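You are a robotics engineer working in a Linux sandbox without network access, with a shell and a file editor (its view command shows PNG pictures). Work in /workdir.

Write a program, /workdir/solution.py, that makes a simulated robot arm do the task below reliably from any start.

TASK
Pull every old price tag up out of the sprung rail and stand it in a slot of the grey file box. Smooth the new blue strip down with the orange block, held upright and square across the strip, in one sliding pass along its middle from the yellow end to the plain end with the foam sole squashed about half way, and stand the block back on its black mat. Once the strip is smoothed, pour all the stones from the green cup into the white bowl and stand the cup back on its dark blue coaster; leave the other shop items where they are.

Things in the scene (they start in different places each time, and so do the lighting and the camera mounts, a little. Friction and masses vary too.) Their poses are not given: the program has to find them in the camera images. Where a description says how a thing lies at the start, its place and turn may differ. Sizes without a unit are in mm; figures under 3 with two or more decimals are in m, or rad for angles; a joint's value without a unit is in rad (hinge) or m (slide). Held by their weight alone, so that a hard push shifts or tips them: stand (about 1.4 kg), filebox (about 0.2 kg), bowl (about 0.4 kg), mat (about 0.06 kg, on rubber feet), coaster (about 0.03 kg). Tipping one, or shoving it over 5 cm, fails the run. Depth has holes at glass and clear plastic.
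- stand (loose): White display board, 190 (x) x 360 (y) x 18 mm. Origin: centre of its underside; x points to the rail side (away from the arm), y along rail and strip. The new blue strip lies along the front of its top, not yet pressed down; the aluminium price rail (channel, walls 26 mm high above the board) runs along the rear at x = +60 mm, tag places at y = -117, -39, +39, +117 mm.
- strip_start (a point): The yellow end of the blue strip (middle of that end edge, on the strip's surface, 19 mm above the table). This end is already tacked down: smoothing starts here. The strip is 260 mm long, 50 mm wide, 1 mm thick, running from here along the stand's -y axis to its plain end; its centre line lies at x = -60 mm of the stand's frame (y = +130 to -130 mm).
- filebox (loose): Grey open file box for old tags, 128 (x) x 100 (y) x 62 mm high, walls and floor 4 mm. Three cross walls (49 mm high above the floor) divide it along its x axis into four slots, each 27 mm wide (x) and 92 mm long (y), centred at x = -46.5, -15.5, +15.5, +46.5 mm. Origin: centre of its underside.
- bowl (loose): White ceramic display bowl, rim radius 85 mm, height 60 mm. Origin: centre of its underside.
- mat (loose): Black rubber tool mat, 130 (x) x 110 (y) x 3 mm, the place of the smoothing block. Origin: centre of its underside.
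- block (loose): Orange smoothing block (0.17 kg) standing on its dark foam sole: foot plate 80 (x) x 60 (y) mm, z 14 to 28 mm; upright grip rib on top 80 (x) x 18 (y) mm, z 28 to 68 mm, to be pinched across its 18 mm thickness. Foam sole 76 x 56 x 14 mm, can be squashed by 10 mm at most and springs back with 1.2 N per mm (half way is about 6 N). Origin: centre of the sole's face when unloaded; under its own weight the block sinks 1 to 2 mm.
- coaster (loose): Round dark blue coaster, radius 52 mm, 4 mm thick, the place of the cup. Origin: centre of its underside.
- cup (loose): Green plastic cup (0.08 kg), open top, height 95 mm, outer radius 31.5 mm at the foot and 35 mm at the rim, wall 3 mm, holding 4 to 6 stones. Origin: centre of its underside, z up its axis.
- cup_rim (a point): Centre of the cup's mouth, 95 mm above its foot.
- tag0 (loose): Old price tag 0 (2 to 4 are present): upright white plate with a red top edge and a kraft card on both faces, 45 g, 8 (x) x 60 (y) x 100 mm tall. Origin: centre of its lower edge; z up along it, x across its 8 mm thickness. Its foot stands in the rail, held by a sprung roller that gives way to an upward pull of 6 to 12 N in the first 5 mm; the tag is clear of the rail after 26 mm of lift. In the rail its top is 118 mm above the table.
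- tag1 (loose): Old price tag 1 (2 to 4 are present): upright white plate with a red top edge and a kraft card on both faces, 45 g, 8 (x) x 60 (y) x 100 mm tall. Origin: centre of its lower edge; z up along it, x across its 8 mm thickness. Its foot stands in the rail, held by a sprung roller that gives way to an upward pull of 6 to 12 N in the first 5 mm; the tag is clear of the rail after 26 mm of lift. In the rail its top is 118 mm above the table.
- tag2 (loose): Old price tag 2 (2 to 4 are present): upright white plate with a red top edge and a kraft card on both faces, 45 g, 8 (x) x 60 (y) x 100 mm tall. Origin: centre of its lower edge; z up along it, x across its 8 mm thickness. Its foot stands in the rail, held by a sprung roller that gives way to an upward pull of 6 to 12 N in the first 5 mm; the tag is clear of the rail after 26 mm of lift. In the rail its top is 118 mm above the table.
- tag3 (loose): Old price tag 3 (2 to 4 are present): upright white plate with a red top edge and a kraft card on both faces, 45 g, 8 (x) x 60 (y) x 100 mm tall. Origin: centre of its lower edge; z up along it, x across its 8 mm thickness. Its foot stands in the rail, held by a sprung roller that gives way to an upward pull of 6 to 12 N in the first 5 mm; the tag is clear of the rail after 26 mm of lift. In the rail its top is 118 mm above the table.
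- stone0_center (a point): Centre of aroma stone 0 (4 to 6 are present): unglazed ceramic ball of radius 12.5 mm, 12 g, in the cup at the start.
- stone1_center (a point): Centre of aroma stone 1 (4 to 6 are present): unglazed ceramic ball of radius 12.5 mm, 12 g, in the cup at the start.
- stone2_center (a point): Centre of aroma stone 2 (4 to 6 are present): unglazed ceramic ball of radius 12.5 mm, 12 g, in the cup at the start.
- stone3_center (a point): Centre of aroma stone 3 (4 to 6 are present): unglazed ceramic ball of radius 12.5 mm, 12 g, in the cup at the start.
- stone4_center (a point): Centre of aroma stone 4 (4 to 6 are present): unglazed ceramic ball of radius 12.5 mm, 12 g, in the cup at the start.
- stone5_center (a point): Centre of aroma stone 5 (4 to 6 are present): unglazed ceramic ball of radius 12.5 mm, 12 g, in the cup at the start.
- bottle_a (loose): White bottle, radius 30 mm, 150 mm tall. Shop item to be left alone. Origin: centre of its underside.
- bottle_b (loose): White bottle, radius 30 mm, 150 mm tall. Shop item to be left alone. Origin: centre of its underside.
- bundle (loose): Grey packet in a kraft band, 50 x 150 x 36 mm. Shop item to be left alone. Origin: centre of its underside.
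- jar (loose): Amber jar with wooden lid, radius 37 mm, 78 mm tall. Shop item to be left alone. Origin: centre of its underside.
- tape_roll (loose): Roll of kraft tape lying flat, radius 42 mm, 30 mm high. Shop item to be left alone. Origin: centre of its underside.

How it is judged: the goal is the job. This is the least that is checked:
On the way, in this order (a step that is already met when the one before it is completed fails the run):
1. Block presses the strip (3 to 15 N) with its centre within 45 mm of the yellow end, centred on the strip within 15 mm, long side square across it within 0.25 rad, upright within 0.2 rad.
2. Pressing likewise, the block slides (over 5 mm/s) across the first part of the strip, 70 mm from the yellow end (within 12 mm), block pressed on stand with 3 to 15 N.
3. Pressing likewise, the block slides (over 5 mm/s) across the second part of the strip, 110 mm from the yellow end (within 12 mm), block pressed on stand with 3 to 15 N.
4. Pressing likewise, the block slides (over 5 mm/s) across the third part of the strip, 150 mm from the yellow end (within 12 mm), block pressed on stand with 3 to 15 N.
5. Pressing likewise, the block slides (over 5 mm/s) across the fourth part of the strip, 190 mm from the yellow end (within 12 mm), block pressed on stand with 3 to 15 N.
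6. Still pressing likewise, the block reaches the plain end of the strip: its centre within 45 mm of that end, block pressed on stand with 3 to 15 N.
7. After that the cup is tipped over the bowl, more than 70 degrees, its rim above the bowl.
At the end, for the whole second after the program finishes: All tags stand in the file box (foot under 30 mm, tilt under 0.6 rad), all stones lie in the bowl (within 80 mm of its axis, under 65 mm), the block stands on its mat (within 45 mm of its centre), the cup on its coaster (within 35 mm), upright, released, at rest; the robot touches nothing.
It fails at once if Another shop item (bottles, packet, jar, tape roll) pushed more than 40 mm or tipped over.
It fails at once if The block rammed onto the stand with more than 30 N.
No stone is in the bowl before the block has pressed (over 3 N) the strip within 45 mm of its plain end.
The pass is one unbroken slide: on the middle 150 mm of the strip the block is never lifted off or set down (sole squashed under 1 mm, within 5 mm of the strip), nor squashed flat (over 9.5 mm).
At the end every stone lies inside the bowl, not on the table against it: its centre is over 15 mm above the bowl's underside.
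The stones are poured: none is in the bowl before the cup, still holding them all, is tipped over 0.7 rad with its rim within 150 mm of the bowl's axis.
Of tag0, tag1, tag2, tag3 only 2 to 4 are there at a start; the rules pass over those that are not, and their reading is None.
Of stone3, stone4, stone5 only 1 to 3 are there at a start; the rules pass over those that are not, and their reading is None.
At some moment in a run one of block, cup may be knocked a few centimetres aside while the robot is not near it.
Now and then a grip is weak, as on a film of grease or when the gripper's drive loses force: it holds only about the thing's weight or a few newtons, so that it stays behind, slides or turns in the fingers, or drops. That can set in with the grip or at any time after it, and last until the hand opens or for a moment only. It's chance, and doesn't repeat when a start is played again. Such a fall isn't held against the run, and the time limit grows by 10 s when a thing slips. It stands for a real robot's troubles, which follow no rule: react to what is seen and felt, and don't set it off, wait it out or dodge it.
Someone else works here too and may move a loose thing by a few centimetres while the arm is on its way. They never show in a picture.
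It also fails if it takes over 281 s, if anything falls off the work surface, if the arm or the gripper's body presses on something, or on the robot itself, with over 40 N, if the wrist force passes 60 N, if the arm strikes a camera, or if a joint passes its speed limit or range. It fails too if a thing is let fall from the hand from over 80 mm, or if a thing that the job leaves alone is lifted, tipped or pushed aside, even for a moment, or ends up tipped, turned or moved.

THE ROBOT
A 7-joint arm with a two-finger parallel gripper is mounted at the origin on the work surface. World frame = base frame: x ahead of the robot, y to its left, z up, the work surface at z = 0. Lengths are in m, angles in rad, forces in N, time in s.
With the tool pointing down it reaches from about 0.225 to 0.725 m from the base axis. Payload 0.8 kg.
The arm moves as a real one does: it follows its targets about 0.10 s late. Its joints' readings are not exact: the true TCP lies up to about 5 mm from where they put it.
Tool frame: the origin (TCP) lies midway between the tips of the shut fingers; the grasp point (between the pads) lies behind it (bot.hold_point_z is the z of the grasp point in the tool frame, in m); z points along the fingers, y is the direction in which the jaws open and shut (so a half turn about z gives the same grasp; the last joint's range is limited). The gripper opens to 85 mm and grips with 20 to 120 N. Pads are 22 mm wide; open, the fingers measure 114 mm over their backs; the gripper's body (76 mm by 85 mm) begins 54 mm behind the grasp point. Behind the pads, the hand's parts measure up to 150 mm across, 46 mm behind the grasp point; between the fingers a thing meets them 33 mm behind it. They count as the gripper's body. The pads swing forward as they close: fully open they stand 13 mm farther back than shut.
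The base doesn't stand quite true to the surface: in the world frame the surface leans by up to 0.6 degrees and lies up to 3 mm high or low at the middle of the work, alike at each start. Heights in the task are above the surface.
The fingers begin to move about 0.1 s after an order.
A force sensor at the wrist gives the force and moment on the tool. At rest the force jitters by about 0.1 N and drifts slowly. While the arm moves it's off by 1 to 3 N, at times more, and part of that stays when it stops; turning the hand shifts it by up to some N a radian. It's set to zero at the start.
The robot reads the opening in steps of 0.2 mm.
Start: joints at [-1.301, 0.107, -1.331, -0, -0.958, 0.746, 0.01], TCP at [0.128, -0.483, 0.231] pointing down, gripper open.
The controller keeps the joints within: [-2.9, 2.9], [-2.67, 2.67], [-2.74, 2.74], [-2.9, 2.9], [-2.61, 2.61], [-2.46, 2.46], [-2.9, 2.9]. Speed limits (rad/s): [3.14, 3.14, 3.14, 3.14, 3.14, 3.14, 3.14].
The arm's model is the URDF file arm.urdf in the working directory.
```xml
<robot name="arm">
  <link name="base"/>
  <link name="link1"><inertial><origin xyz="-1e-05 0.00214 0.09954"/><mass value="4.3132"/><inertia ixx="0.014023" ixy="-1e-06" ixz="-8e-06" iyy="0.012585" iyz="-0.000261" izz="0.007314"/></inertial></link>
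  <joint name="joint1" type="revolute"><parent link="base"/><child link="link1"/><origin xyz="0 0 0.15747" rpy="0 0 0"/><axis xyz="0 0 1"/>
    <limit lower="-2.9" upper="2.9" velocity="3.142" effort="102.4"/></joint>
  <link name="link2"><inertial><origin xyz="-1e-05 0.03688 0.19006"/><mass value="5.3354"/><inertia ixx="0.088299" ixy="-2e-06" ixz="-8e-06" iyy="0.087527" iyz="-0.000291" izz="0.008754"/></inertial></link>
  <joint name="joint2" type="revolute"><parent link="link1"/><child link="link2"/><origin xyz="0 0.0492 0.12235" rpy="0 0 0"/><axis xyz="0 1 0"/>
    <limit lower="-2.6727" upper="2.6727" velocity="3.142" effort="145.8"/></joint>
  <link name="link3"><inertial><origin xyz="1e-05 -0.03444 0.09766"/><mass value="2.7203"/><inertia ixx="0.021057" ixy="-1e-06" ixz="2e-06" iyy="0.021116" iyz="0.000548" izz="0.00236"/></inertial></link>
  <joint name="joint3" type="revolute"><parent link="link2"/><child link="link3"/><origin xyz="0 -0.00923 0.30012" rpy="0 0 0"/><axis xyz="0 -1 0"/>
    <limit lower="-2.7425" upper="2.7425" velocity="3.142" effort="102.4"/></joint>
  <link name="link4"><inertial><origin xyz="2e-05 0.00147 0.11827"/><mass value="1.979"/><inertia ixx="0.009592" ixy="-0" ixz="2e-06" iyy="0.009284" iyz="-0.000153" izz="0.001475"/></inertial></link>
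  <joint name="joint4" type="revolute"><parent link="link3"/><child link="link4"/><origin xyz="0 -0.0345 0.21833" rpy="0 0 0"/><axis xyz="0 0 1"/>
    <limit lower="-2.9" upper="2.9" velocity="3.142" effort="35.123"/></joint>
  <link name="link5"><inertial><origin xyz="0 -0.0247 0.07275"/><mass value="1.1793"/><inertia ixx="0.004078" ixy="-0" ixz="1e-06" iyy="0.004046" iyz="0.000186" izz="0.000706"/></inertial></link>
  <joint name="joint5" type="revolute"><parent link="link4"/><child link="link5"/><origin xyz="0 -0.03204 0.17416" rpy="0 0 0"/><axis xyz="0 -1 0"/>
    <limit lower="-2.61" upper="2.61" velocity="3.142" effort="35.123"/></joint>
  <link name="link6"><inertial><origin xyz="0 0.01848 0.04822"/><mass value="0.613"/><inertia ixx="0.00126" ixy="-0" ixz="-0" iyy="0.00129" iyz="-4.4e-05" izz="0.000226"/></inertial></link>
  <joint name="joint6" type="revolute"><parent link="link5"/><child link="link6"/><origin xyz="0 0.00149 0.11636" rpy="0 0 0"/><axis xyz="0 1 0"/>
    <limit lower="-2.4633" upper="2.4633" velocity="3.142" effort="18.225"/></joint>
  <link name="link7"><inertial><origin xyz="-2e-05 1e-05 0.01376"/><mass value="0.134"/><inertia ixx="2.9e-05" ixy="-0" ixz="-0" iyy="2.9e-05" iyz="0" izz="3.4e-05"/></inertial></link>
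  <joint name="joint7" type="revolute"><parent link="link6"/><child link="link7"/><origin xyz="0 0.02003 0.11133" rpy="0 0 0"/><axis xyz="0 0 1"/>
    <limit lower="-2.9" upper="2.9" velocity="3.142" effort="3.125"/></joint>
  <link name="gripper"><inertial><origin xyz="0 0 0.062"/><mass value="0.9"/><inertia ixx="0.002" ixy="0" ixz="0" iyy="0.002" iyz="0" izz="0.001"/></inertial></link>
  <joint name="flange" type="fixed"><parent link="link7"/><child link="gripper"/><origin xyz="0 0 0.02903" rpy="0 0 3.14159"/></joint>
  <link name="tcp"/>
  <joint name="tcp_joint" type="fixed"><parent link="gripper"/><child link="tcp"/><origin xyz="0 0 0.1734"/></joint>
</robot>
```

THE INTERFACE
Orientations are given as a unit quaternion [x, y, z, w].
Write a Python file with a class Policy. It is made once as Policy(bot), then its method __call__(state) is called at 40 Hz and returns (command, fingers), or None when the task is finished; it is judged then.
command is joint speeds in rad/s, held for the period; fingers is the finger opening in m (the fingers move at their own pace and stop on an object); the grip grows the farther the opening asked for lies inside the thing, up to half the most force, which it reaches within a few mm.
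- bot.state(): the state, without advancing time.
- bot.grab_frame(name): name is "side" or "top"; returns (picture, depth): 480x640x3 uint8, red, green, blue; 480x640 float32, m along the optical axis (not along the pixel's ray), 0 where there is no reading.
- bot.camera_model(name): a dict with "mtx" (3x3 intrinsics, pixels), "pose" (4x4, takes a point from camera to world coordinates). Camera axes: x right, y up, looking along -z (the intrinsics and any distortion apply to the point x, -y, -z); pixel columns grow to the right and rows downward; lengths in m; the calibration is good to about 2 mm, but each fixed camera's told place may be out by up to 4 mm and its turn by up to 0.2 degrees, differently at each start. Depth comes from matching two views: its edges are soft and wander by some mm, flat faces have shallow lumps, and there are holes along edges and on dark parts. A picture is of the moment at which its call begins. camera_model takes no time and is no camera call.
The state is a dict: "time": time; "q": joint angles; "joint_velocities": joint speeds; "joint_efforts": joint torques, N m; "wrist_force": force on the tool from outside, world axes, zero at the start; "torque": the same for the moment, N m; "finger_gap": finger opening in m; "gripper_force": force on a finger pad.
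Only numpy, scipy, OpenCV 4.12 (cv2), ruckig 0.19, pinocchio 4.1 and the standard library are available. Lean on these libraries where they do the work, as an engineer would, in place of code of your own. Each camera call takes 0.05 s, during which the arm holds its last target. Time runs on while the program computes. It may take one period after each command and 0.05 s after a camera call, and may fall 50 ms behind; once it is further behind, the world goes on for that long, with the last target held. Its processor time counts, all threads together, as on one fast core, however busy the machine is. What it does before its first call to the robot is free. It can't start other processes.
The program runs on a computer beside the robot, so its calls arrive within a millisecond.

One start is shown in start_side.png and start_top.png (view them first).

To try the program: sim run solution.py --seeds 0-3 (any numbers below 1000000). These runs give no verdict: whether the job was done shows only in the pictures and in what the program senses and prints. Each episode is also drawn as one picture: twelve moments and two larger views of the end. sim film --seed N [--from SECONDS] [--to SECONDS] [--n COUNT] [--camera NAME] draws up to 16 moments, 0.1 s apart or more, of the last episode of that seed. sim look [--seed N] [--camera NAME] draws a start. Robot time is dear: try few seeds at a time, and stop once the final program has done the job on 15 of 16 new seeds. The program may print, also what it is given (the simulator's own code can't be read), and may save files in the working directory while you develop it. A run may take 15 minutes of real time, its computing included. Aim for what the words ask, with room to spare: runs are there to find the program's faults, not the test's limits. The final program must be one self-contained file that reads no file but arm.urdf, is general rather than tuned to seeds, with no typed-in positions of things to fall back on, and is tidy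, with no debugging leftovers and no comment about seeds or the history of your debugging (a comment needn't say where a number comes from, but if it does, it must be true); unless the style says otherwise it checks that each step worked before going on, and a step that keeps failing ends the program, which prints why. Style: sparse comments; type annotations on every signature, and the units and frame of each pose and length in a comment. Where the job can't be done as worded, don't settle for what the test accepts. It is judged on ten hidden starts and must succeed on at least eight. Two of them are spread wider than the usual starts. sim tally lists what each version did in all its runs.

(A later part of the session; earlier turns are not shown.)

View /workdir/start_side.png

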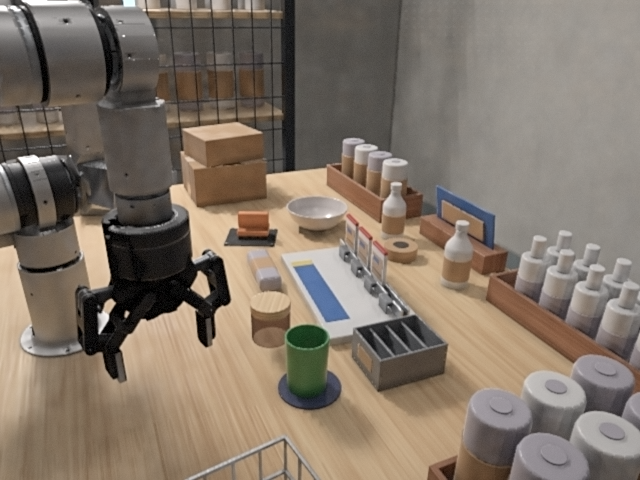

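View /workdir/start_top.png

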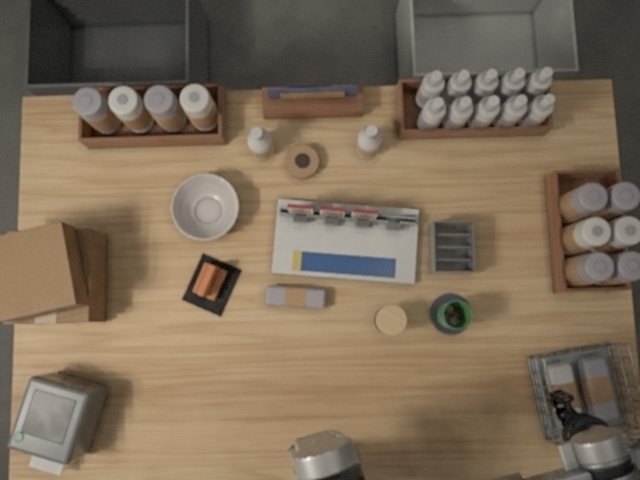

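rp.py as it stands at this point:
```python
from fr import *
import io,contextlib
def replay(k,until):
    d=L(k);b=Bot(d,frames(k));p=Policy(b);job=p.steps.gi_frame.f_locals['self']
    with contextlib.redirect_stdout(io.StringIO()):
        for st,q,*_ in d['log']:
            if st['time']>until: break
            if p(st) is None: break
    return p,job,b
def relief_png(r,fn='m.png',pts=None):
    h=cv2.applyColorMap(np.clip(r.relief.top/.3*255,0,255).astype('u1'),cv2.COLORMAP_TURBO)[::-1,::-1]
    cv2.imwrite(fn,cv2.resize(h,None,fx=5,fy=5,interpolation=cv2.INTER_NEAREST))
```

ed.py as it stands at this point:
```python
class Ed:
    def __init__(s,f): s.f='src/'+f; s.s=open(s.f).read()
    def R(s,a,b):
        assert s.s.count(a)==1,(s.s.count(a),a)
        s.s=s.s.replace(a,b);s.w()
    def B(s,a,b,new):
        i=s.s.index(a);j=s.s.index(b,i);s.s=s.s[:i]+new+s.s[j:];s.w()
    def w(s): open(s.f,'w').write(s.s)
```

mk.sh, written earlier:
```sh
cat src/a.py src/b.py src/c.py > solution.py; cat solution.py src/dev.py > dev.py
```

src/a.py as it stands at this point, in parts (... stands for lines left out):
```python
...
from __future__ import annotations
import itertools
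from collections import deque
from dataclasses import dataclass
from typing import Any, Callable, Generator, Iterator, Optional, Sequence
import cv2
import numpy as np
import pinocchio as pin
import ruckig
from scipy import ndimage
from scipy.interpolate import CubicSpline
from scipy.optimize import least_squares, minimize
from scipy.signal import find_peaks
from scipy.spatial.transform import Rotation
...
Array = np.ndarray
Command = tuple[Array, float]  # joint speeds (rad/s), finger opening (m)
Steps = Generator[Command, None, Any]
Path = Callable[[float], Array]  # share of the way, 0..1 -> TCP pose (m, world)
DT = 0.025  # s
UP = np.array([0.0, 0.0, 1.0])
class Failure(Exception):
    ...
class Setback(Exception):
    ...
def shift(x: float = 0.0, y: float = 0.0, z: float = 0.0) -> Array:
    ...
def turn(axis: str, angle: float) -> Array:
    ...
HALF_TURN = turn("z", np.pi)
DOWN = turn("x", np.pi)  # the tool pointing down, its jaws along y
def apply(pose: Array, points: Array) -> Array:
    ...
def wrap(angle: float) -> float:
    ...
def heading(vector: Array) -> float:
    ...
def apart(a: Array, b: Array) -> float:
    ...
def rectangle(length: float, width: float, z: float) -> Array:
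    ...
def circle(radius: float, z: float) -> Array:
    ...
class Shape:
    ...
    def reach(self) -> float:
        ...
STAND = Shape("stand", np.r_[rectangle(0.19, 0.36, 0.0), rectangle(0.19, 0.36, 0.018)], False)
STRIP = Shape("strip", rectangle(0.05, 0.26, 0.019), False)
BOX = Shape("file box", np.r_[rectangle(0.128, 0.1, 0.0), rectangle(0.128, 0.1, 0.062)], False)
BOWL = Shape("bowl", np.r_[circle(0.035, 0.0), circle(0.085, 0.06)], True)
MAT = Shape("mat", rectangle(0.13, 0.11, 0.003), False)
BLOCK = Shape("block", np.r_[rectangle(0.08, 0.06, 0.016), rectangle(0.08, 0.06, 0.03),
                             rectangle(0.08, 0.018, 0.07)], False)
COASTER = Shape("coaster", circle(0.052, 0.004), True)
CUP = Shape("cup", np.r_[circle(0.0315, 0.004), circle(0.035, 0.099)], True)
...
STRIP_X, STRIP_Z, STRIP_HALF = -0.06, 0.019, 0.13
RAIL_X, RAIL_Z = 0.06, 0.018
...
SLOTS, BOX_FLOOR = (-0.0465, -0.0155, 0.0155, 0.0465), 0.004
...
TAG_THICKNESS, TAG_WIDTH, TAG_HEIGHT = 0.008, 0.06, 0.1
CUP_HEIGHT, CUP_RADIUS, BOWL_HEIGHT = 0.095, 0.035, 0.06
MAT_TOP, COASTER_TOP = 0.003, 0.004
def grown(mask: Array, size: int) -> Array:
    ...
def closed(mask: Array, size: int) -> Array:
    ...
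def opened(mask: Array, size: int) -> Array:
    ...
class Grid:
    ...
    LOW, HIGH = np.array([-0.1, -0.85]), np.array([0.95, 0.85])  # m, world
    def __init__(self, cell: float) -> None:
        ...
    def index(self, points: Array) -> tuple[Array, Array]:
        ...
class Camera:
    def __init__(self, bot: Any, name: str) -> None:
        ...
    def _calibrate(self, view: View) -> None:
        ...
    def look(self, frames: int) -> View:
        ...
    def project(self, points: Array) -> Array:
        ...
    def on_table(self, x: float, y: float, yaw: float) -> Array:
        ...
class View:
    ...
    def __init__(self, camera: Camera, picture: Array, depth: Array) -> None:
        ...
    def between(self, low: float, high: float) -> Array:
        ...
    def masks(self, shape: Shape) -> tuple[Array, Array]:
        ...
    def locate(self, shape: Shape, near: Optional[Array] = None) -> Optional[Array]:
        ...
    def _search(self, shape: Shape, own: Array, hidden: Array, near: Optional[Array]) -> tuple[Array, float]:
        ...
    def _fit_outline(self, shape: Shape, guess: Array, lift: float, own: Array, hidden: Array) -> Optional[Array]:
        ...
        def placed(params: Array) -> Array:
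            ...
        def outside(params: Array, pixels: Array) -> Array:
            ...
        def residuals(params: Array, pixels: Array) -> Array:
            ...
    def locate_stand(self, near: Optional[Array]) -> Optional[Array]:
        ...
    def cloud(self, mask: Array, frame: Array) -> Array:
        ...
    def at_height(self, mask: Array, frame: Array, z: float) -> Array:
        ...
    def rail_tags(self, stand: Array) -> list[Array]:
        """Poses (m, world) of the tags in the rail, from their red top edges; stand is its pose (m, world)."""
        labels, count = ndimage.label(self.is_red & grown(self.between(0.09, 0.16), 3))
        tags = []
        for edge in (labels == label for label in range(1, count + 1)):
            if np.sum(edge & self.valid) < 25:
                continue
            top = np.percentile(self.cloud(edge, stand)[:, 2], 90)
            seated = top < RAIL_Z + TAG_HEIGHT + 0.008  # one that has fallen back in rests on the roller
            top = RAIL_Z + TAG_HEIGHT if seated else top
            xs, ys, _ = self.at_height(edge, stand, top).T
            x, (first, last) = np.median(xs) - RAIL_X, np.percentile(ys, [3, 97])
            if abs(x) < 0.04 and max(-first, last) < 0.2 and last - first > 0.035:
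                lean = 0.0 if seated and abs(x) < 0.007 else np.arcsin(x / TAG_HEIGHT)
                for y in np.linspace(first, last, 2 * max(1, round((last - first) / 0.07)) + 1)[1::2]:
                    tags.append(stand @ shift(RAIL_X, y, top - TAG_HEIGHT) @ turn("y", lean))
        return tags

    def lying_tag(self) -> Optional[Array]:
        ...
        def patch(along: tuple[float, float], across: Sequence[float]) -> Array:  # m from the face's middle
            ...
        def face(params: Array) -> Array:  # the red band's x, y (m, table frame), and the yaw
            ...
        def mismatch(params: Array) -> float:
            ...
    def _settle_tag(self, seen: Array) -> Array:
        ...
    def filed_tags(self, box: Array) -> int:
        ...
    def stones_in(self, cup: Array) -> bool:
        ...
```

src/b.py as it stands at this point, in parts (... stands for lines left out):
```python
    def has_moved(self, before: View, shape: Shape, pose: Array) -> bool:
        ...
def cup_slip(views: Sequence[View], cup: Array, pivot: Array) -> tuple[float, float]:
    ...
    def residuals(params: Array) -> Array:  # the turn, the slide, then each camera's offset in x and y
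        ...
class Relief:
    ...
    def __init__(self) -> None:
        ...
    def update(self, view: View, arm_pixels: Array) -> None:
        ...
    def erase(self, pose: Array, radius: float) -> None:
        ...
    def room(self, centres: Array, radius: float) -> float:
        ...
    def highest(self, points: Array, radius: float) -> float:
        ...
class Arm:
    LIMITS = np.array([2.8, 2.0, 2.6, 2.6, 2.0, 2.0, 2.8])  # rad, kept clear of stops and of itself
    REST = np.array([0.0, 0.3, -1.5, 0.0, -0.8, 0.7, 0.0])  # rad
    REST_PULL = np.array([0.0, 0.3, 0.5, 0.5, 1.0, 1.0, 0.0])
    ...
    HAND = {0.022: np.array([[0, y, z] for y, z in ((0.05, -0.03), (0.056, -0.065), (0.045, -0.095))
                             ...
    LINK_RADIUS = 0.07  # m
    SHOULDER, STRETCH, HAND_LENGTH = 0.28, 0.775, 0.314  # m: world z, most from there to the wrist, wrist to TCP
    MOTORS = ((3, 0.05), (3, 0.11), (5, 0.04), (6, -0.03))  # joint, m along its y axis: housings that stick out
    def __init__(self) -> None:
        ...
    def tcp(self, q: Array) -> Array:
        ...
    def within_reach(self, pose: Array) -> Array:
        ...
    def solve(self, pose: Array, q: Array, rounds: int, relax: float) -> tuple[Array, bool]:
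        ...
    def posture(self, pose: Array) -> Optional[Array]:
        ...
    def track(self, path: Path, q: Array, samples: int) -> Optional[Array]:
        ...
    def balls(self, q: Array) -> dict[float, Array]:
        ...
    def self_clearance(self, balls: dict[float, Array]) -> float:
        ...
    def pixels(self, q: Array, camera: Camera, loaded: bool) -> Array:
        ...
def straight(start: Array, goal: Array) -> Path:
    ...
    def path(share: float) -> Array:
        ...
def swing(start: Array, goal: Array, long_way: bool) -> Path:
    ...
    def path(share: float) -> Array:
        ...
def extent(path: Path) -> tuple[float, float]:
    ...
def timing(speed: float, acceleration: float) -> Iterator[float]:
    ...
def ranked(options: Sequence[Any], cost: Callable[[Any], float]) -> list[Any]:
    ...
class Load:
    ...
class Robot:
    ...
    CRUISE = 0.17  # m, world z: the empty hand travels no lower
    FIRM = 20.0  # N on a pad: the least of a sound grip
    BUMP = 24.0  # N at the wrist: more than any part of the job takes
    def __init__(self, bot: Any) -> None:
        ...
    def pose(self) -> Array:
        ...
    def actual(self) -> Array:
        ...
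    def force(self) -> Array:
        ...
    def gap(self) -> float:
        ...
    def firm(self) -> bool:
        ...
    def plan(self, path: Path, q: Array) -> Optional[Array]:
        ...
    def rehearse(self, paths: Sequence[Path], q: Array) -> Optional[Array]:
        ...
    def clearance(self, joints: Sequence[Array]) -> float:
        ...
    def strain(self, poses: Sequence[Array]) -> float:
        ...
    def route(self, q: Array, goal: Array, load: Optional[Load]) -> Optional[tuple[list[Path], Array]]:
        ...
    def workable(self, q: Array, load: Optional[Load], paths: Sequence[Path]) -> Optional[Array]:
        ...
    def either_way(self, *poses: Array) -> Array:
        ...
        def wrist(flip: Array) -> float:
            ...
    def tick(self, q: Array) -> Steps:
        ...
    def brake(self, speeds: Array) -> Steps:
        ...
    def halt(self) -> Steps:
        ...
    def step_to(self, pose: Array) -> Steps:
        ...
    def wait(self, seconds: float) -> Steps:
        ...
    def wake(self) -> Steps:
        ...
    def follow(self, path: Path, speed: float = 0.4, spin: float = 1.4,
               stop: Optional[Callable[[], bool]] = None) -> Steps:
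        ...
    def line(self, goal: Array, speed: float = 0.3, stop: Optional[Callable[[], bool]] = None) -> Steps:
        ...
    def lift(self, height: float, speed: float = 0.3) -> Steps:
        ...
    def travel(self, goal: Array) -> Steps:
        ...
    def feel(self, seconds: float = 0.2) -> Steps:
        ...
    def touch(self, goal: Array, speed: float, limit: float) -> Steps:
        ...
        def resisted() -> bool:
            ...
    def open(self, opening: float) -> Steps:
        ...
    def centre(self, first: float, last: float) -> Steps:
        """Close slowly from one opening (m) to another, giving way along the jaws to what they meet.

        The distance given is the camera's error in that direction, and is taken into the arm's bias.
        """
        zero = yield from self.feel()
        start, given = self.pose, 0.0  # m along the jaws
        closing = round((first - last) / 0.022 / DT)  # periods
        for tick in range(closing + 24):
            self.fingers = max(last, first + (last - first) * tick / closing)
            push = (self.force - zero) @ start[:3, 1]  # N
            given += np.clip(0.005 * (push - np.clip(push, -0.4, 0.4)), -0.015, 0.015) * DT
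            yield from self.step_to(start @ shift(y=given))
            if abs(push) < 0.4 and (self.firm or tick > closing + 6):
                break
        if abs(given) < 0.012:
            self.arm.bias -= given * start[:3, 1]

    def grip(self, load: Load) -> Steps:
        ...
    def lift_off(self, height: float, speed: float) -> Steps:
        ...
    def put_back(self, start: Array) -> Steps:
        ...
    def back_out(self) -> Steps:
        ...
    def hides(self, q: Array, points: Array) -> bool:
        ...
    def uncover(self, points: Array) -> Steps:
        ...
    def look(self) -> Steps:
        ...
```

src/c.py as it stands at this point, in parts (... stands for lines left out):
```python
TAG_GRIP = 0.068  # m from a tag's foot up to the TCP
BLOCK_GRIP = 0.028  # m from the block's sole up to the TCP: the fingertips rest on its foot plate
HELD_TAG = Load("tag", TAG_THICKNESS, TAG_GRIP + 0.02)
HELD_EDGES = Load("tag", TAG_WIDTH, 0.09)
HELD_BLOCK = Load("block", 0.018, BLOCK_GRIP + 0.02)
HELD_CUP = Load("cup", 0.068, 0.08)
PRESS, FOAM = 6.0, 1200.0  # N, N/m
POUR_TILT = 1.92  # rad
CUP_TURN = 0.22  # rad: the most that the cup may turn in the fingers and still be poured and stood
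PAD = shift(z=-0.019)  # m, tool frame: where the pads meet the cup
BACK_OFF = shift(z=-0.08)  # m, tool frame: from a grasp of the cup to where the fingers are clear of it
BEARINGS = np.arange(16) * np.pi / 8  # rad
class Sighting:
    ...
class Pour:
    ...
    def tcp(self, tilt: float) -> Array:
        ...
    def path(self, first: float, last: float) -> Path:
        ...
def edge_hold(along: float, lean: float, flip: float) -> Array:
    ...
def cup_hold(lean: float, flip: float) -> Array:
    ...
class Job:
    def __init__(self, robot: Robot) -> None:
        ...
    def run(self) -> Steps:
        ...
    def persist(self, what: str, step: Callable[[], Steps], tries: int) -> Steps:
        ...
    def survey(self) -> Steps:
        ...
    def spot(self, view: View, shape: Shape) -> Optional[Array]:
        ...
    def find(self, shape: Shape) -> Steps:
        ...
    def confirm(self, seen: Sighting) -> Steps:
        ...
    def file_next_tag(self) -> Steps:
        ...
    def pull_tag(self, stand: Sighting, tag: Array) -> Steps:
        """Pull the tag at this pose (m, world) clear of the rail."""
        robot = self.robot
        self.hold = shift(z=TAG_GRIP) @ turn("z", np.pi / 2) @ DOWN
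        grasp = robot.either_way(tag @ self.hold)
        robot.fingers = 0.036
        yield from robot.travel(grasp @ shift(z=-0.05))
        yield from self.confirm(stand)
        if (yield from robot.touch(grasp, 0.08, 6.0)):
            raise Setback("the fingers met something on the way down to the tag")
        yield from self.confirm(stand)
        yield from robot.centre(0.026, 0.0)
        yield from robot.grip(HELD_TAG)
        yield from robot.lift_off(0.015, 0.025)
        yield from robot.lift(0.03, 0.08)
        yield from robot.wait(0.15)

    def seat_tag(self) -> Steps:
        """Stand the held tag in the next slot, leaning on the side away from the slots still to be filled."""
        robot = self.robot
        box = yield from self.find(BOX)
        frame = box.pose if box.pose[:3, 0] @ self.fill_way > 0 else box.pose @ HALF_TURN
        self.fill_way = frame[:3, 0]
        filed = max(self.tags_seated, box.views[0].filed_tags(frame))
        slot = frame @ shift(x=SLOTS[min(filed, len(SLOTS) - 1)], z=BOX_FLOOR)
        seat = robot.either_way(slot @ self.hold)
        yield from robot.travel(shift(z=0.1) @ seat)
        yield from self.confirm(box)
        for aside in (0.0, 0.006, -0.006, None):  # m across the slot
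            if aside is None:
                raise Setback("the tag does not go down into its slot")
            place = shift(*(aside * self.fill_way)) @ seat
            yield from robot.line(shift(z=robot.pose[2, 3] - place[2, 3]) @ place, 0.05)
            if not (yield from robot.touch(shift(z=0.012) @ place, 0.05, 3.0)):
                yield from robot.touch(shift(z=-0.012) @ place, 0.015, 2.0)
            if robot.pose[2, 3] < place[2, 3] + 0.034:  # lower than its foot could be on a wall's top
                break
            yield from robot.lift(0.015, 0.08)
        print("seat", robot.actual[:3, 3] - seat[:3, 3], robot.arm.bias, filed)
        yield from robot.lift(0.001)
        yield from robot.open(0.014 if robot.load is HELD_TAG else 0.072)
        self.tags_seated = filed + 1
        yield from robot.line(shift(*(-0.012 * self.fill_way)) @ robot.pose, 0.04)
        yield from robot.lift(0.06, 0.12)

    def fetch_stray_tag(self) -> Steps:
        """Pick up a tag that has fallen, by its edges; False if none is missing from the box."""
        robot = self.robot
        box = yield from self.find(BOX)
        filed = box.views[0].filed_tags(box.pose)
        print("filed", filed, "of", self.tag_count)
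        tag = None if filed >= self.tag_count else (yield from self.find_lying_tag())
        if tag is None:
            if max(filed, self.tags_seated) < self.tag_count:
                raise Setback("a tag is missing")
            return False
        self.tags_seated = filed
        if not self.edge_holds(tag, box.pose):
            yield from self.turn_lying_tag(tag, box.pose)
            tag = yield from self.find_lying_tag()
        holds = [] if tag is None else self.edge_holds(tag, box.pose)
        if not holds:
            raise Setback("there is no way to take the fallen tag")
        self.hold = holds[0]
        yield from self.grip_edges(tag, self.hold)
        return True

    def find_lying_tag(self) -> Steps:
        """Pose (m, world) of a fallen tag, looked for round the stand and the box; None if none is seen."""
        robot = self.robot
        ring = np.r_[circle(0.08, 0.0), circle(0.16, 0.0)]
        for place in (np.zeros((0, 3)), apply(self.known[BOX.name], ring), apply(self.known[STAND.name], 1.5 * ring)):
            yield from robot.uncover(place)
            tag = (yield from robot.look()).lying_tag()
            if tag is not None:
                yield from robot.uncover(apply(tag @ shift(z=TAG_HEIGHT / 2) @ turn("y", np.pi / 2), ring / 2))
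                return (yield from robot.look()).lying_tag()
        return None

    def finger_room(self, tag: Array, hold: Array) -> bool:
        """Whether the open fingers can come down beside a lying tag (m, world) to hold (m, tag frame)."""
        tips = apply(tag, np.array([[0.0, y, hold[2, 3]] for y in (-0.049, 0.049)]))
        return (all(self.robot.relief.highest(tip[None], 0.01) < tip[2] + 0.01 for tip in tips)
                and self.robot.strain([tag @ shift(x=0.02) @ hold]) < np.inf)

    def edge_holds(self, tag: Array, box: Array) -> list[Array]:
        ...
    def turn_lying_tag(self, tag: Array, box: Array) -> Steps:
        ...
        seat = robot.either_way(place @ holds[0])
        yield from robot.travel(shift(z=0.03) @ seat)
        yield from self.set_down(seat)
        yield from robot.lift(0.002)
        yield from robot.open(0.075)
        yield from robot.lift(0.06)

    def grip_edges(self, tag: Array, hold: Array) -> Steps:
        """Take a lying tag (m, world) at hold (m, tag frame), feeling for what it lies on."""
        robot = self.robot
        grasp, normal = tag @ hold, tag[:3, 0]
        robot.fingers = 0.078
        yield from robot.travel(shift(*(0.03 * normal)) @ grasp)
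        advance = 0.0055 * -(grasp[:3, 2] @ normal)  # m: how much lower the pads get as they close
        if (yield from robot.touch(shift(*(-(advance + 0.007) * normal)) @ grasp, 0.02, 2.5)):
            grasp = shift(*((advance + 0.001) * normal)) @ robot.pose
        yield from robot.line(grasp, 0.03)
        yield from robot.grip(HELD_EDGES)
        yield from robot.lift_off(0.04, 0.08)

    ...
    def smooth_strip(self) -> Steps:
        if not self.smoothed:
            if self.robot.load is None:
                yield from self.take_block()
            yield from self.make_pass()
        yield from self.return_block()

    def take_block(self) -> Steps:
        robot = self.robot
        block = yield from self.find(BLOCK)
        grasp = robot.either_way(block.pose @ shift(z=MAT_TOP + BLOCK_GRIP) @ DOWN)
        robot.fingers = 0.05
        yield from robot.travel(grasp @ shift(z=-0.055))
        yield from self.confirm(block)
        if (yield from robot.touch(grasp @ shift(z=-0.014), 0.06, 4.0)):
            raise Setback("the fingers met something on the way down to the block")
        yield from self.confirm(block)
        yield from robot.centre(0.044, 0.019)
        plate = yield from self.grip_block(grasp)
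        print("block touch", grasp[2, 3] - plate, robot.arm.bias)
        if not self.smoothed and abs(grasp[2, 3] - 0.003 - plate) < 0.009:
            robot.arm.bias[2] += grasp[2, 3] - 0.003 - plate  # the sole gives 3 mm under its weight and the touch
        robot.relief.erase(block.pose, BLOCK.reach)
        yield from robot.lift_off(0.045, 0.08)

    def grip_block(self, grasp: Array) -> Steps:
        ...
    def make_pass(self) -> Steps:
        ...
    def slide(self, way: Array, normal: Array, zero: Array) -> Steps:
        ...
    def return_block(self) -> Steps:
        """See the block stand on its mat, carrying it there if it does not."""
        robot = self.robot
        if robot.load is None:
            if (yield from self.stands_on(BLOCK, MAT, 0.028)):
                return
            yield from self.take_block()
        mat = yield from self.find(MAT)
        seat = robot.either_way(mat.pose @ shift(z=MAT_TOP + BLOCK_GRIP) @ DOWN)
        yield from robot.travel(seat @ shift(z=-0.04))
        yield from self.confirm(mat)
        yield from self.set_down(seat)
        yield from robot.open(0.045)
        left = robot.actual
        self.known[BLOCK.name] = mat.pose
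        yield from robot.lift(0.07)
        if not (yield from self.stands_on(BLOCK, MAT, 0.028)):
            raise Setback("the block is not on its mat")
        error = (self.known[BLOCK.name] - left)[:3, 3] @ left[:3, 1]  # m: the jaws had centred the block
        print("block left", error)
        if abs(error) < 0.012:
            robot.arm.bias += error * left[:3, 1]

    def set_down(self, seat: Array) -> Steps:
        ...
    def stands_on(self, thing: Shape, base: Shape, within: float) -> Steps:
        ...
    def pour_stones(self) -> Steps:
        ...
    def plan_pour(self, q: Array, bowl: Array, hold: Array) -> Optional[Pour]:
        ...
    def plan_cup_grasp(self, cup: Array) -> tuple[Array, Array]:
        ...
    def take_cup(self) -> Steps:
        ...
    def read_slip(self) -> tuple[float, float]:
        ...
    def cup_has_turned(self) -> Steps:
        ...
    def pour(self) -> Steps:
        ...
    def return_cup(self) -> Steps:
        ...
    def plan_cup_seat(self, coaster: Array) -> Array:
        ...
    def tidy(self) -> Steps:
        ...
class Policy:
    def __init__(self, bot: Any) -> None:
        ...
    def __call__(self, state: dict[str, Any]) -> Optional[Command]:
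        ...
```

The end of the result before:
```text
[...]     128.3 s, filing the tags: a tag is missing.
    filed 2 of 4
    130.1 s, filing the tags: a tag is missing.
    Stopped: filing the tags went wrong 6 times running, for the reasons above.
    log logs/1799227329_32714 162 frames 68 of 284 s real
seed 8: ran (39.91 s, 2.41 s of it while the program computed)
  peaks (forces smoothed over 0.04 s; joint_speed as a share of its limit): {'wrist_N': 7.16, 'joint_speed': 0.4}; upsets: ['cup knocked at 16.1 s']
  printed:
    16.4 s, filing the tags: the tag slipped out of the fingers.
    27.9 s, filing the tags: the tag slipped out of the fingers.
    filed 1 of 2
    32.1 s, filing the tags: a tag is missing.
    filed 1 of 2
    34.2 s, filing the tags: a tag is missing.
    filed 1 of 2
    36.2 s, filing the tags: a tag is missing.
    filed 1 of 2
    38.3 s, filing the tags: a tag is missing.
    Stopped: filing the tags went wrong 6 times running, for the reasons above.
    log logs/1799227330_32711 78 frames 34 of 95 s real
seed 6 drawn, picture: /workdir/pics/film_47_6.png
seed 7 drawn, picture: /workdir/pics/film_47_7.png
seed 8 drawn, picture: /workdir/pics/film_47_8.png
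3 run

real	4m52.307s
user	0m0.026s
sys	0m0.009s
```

```bash
cd /workdir; cat > last.py <<'E'
from rp import *
rows=[]
for k in sys.argv[1:]:
    b,r=setup(k);F=[f for f in b.F if f[1]=='top'][-2:];S=[f for f in b.F if f[1]=='side'][-1]
    z=lambda x:cv2.resize(x[130:350,110:510],None,fx=2.4,fy=2.4,interpolation=cv2.INTER_CUBIC)
    rows.append(np.hstack([z(F[0][3][0][...,::-1]),z(S[3][0][50:,50:,::-1])]))
cv2.imwrite('m.png',np.vstack(rows))
E
python3 last.py 32710 32714 32711; python3 - <<'E'
from rp import *
o=Robot.route;last=[]
def spy(s,q,g,l):
    r=o(s,q,g,l)
    if r is None: last.append((q,g,l))
    return r
Robot.route=spy
p,j,b=replay('32710',74);r=p.robot;q,g,l=last[0];print(q,g,l,r.arm.posture(g),r.arm.posture(g@HALF_TURN))
E
```

View /workdir/m.png

```text
[-0.7774  0.1639 -1.3591 -0.0081 -0.8463  0.7677  1.2448] [[ 0.9235 -0.1839 -0.3366  0.6801]
 [-0.176  -0.9829  0.0543 -0.0498]
 [-0.3408  0.0091 -0.9401  0.0361]
 [ 0.      0.      0.      1.    ]] None [-0.0793  1.2995 -0.2656  0.0292 -0.2808  1.6423  0.1126] None
```

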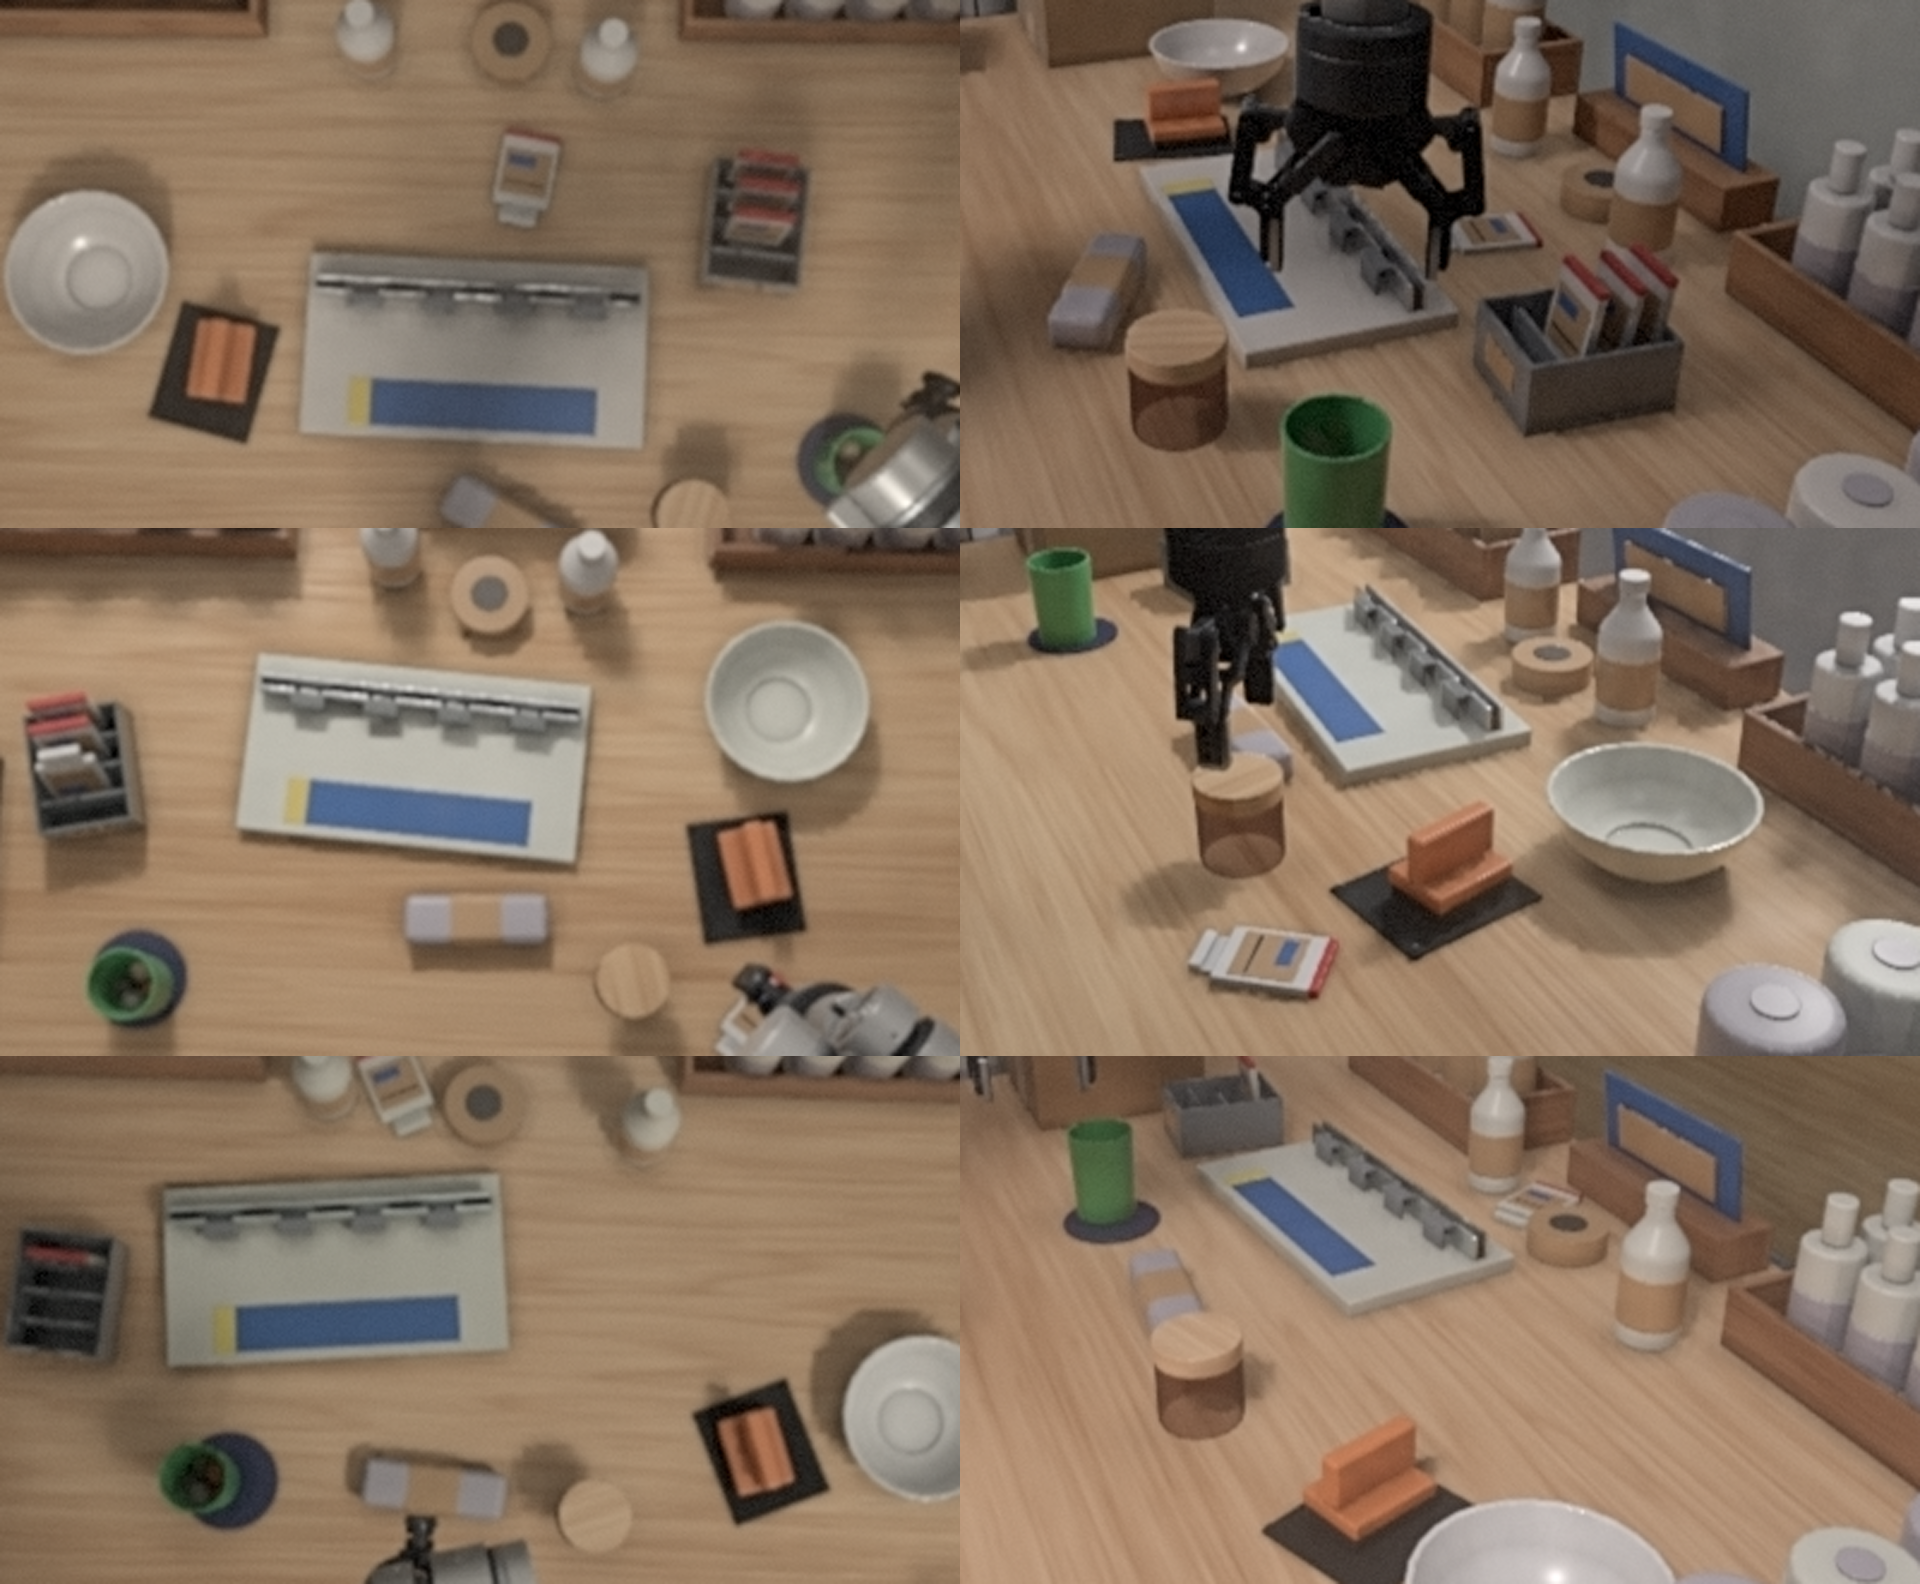

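```bash
cd /workdir; python3 - <<'E'
from ed import Ed
a=Ed('a.py');c=Ed('c.py');b=Ed('b.py')
a.B("            seated = top <","            if abs(x) < 0.04","""            top = top if top > RAIL_Z + TAG_HEIGHT + 0.006 else RAIL_Z + TAG_HEIGHT
            xs, ys, _ = self.at_height(edge, stand, top).T
            x, (first, last) = np.median(xs) - RAIL_X, np.percentile(ys, [3, 97])
""")
a.R("lean = 0.0 if seated and abs(x) < 0.007 else np.arcsin(x / TAG_HEIGHT)","lean = np.arcsin(x / TAG_HEIGHT) * (abs(x) > 0.007)  # one that has fallen back in is loose")
b.R('''giving way along the jaws to what they meet.

        The distance given is the camera's error in that direction, and is taken into the arm's bias.
        """''','''giving way along the jaws to what they meet.

        Returns the way given (m, world), which is the camera's error in that direction.
        """''')
b.R("""        if abs(given) < 0.012:
            self.arm.bias -= given * start[:3, 1]
""",'''        return given * start[:3, 1]

    def correct(self, error: Array) -> None:
        """Take up an error (m, world) between the top camera and the arm, unless it is too large to be one."""
        if np.linalg.norm(error) < 0.012:
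            self.arm.bias += error
''')
c.R("        yield from robot.centre(0.026, 0.0)\n","""        given = yield from robot.centre(0.026, 0.0)
        if np.allclose(tag[:3, 2], stand.pose[:3, 2]):  # a leaning tag is loose and tells nothing
            robot.correct(-given)
""")
c.R("        yield from robot.centre(0.044, 0.019)\n","        robot.correct(-(yield from robot.centre(0.044, 0.019)))\n")
c.B("        if not self.smoothed and abs(grasp","        robot.relief.erase(block","""        if not self.smoothed:
            robot.correct((grasp[2, 3] - 0.003 - plate) * UP)  # the sole gives 3 mm under the block and the touch
""")
c.R("""        if abs(error) < 0.012:
            robot.arm.bias += error * left[:3, 1]
""","""        robot.correct(error * left[:3, 1])
""")
c.R("seat = robot.either_way(slot @ self.hold)","seat = robot.either_way(slot @ self.hold) if robot.load is HELD_TAG else slot @ self.hold")
c.B("        if not self.edge_holds(tag, box.pose):","    def find_lying_tag","""        hold = self.standing_hold(tag, box.pose)
        if hold is None:
            yield from self.turn_lying_tag(tag, box.pose)
            raise Setback("the fallen tag had to be turned round first")
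        self.hold = hold
        yield from self.grip_edges(tag, hold)
        return True

""")
c.B("        for place in (np.zeros","            tag = (yield","""        for name, size in (("tag", 0.6), (BOX.name, 1.0), (STAND.name, 1.5)):
            if name in self.known:
                yield from robot.uncover(apply(self.known[name], size * ring))
""")
c.B("    def finger_room","    def grip_edges",'''    def can_grip_edges(self, tag: Array, hold: Array) -> bool:
        """Whether the open hand can come down on a lying tag (m, world) to a hold (m, tag frame)."""
        robot = self.robot
        tips = apply(tag, np.array([[0.0, y, hold[2, 3]] for y in (-0.049, 0.049)]))
        above = tag @ shift(x=0.03) @ hold
        return (all(robot.relief.highest(tip[None], 0.01) < tip[2] + 0.01 for tip in tips)
                and robot.strain([tag @ shift(x=0.02) @ hold]) < 2.0
                and robot.route(robot.q, above, None) is not None)

    def standing_hold(self, tag: Array, box: Array) -> Optional[Array]:
        """A hold (m, tag frame) on a lying tag (m, world) by which it can be stood in the box (m, world)."""
        slot = box @ (np.eye(4) if box[:3, 0] @ self.fill_way > 0 else HALF_TURN) @ shift(z=0.03)
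        holds = [edge_hold(0.08, lean, flip) for lean in (0.75, 0.55) for flip in (0.0, np.pi)]
        return next((hold for hold in holds
                     if self.robot.strain([slot @ hold]) < 2.0 and self.can_grip_edges(tag, hold)), None)

    def turn_lying_tag(self, tag: Array, box: Array) -> Steps:
        """Lay a fallen tag (m, world) on a free spot, turned so that it can be stood in the box (m, world)."""
        robot = self.robot
        spots = [robot.top.on_table(radius * np.cos(angle), radius * np.sin(angle), angle)
                 for radius in (0.36, 0.44, 0.52, 0.6) for angle in np.linspace(-0.9, 0.9, 19)]
        spots = [spot for spot in spots if robot.relief.highest(spot[None, :3, 3], 0.075) < spot[2, 3] + 0.014]
        flat = turn("y", -np.pi / 2) @ shift(TAG_THICKNESS / 2, 0.0, -TAG_HEIGHT / 2)  # its top towards the arm
        places = (spot @ turn("z", yaw) @ flat for spot in sorted(spots, key=lambda spot: apart(spot, box))
                  for yaw in (0.0, 0.8, -0.8))
        holds = [edge_hold(along, 0.0, flip) for along in (0.055, 0.04, 0.07, 0.085, 0.028) for flip in (0.0, np.pi)]
        holds = [hold for hold in holds if self.can_grip_edges(tag, hold)]
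        plans = ((place, hold) for place in places if self.standing_hold(place, box) is not None
                 for hold in holds if self.can_grip_edges(place, hold))
        place, hold = next(plans, (None, None)) if holds else (None, None)
        if place is None:
            raise Setback("there is no room to take the fallen tag")
        yield from self.grip_edges(tag, hold)
        try:
            yield from robot.travel(shift(z=0.03) @ place @ hold)
            yield from self.set_down(place @ hold)
            yield from robot.lift(0.002)
        except Setback:
            if robot.load is not None:
                raise Failure("the fallen tag cannot be laid down again")
            raise
        yield from robot.open(0.075)
        self.known["tag"] = place @ np.linalg.inv(flat)

''')
E
sh mk.sh; rm logs/*1799225991* ; time sim run dev_inj1.py --seeds 6-7
```

```text
seed 6: ran (148.73 s, 2.83 s of it while the program computed)
  peaks (forces smoothed over 0.04 s; joint_speed as a share of its limit): {'wrist_N': 13.78, 'joint_speed': 0.56}; upsets: ['block knocked at 20.4 s']
  printed:
    14.6 s, filing the tags: the tag slipped out of the fingers.
    24.8 s, filing the tags: the tag slipped out of the fingers.
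    34.3 s, filing the tags: the tag slipped out of the fingers.
    seat [ 0.0003 -0.0003 -0.001 ] [-0.0051  0.0002  0.0005] 1
    filed 2 of 4
    62.3 s, filing the tags: the fingers missed the tag.
    filed 2 of 4
    set down [ 0.0002 -0.0001 -0.003 ]
    80.2 s, filing the tags: the fallen tag had to be turned round first.
    filed 2 of 4
    90.8 s, filing the tags: the fingers missed the tag.
    filed 2 of 4
    101.1 s, filing the tags: the fingers missed the tag.
    filed 2 of 4
    seat [ 0.001  -0.0005 -0.0093] [-0.0051  0.0002  0.0005] 2
    filed 3 of 4
    seat [ 0.0011 -0.0005  0.004 ] [-0.0051  0.0002  0.0005] 3
    filed 4 of 4
    log logs/1799227675_16782 132 frames 53 of 291 s real
seed 7: ran (84.88 s, 3.43 s of it while the program computed)
  peaks (forces smoothed over 0.04 s; joint_speed as a share of its limit): {'wrist_N': 6.84, 'joint_speed': 0.32}; upsets: ['block knocked at 31.2 s']
  printed:
    13.5 s, filing the tags: the tag slipped out of the fingers.
    22.6 s, filing the tags: the tag slipped out of the fingers.
    32.6 s, filing the tags: the tag slipped out of the fingers.
    seat [ 0.0002  0.0002 -0.0073] [-0.0026  0.0002 -0.0011] 0
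    seat [0.0001 0.0003 0.0008] [-0.0026  0.0002 -0.0011] 1
    filed 2 of 4
    73.2 s, filing the tags: a tag is missing.
    filed 2 of 4
    75.2 s, filing the tags: a tag is missing.
    filed 2 of 4
    77.1 s, filing the tags: a tag is missing.
    filed 2 of 4
    79.1 s, filing the tags: a tag is missing.
    filed 2 of 4
    81.1 s, filing the tags: a tag is missing.
    filed 2 of 4
    83.1 s, filing the tags: a tag is missing.
    Stopped: filing the tags went wrong 6 times running, for the reasons above.
    log logs/1799227675_16781 136 frames 54 of 182 s real
seed 6 drawn, picture: /workdir/pics/film_49_6.png
seed 7 drawn, picture: /workdir/pics/film_49_7.png
2 run

real	4m57.972s
user	0m0.031s
sys	0m0.008s
```

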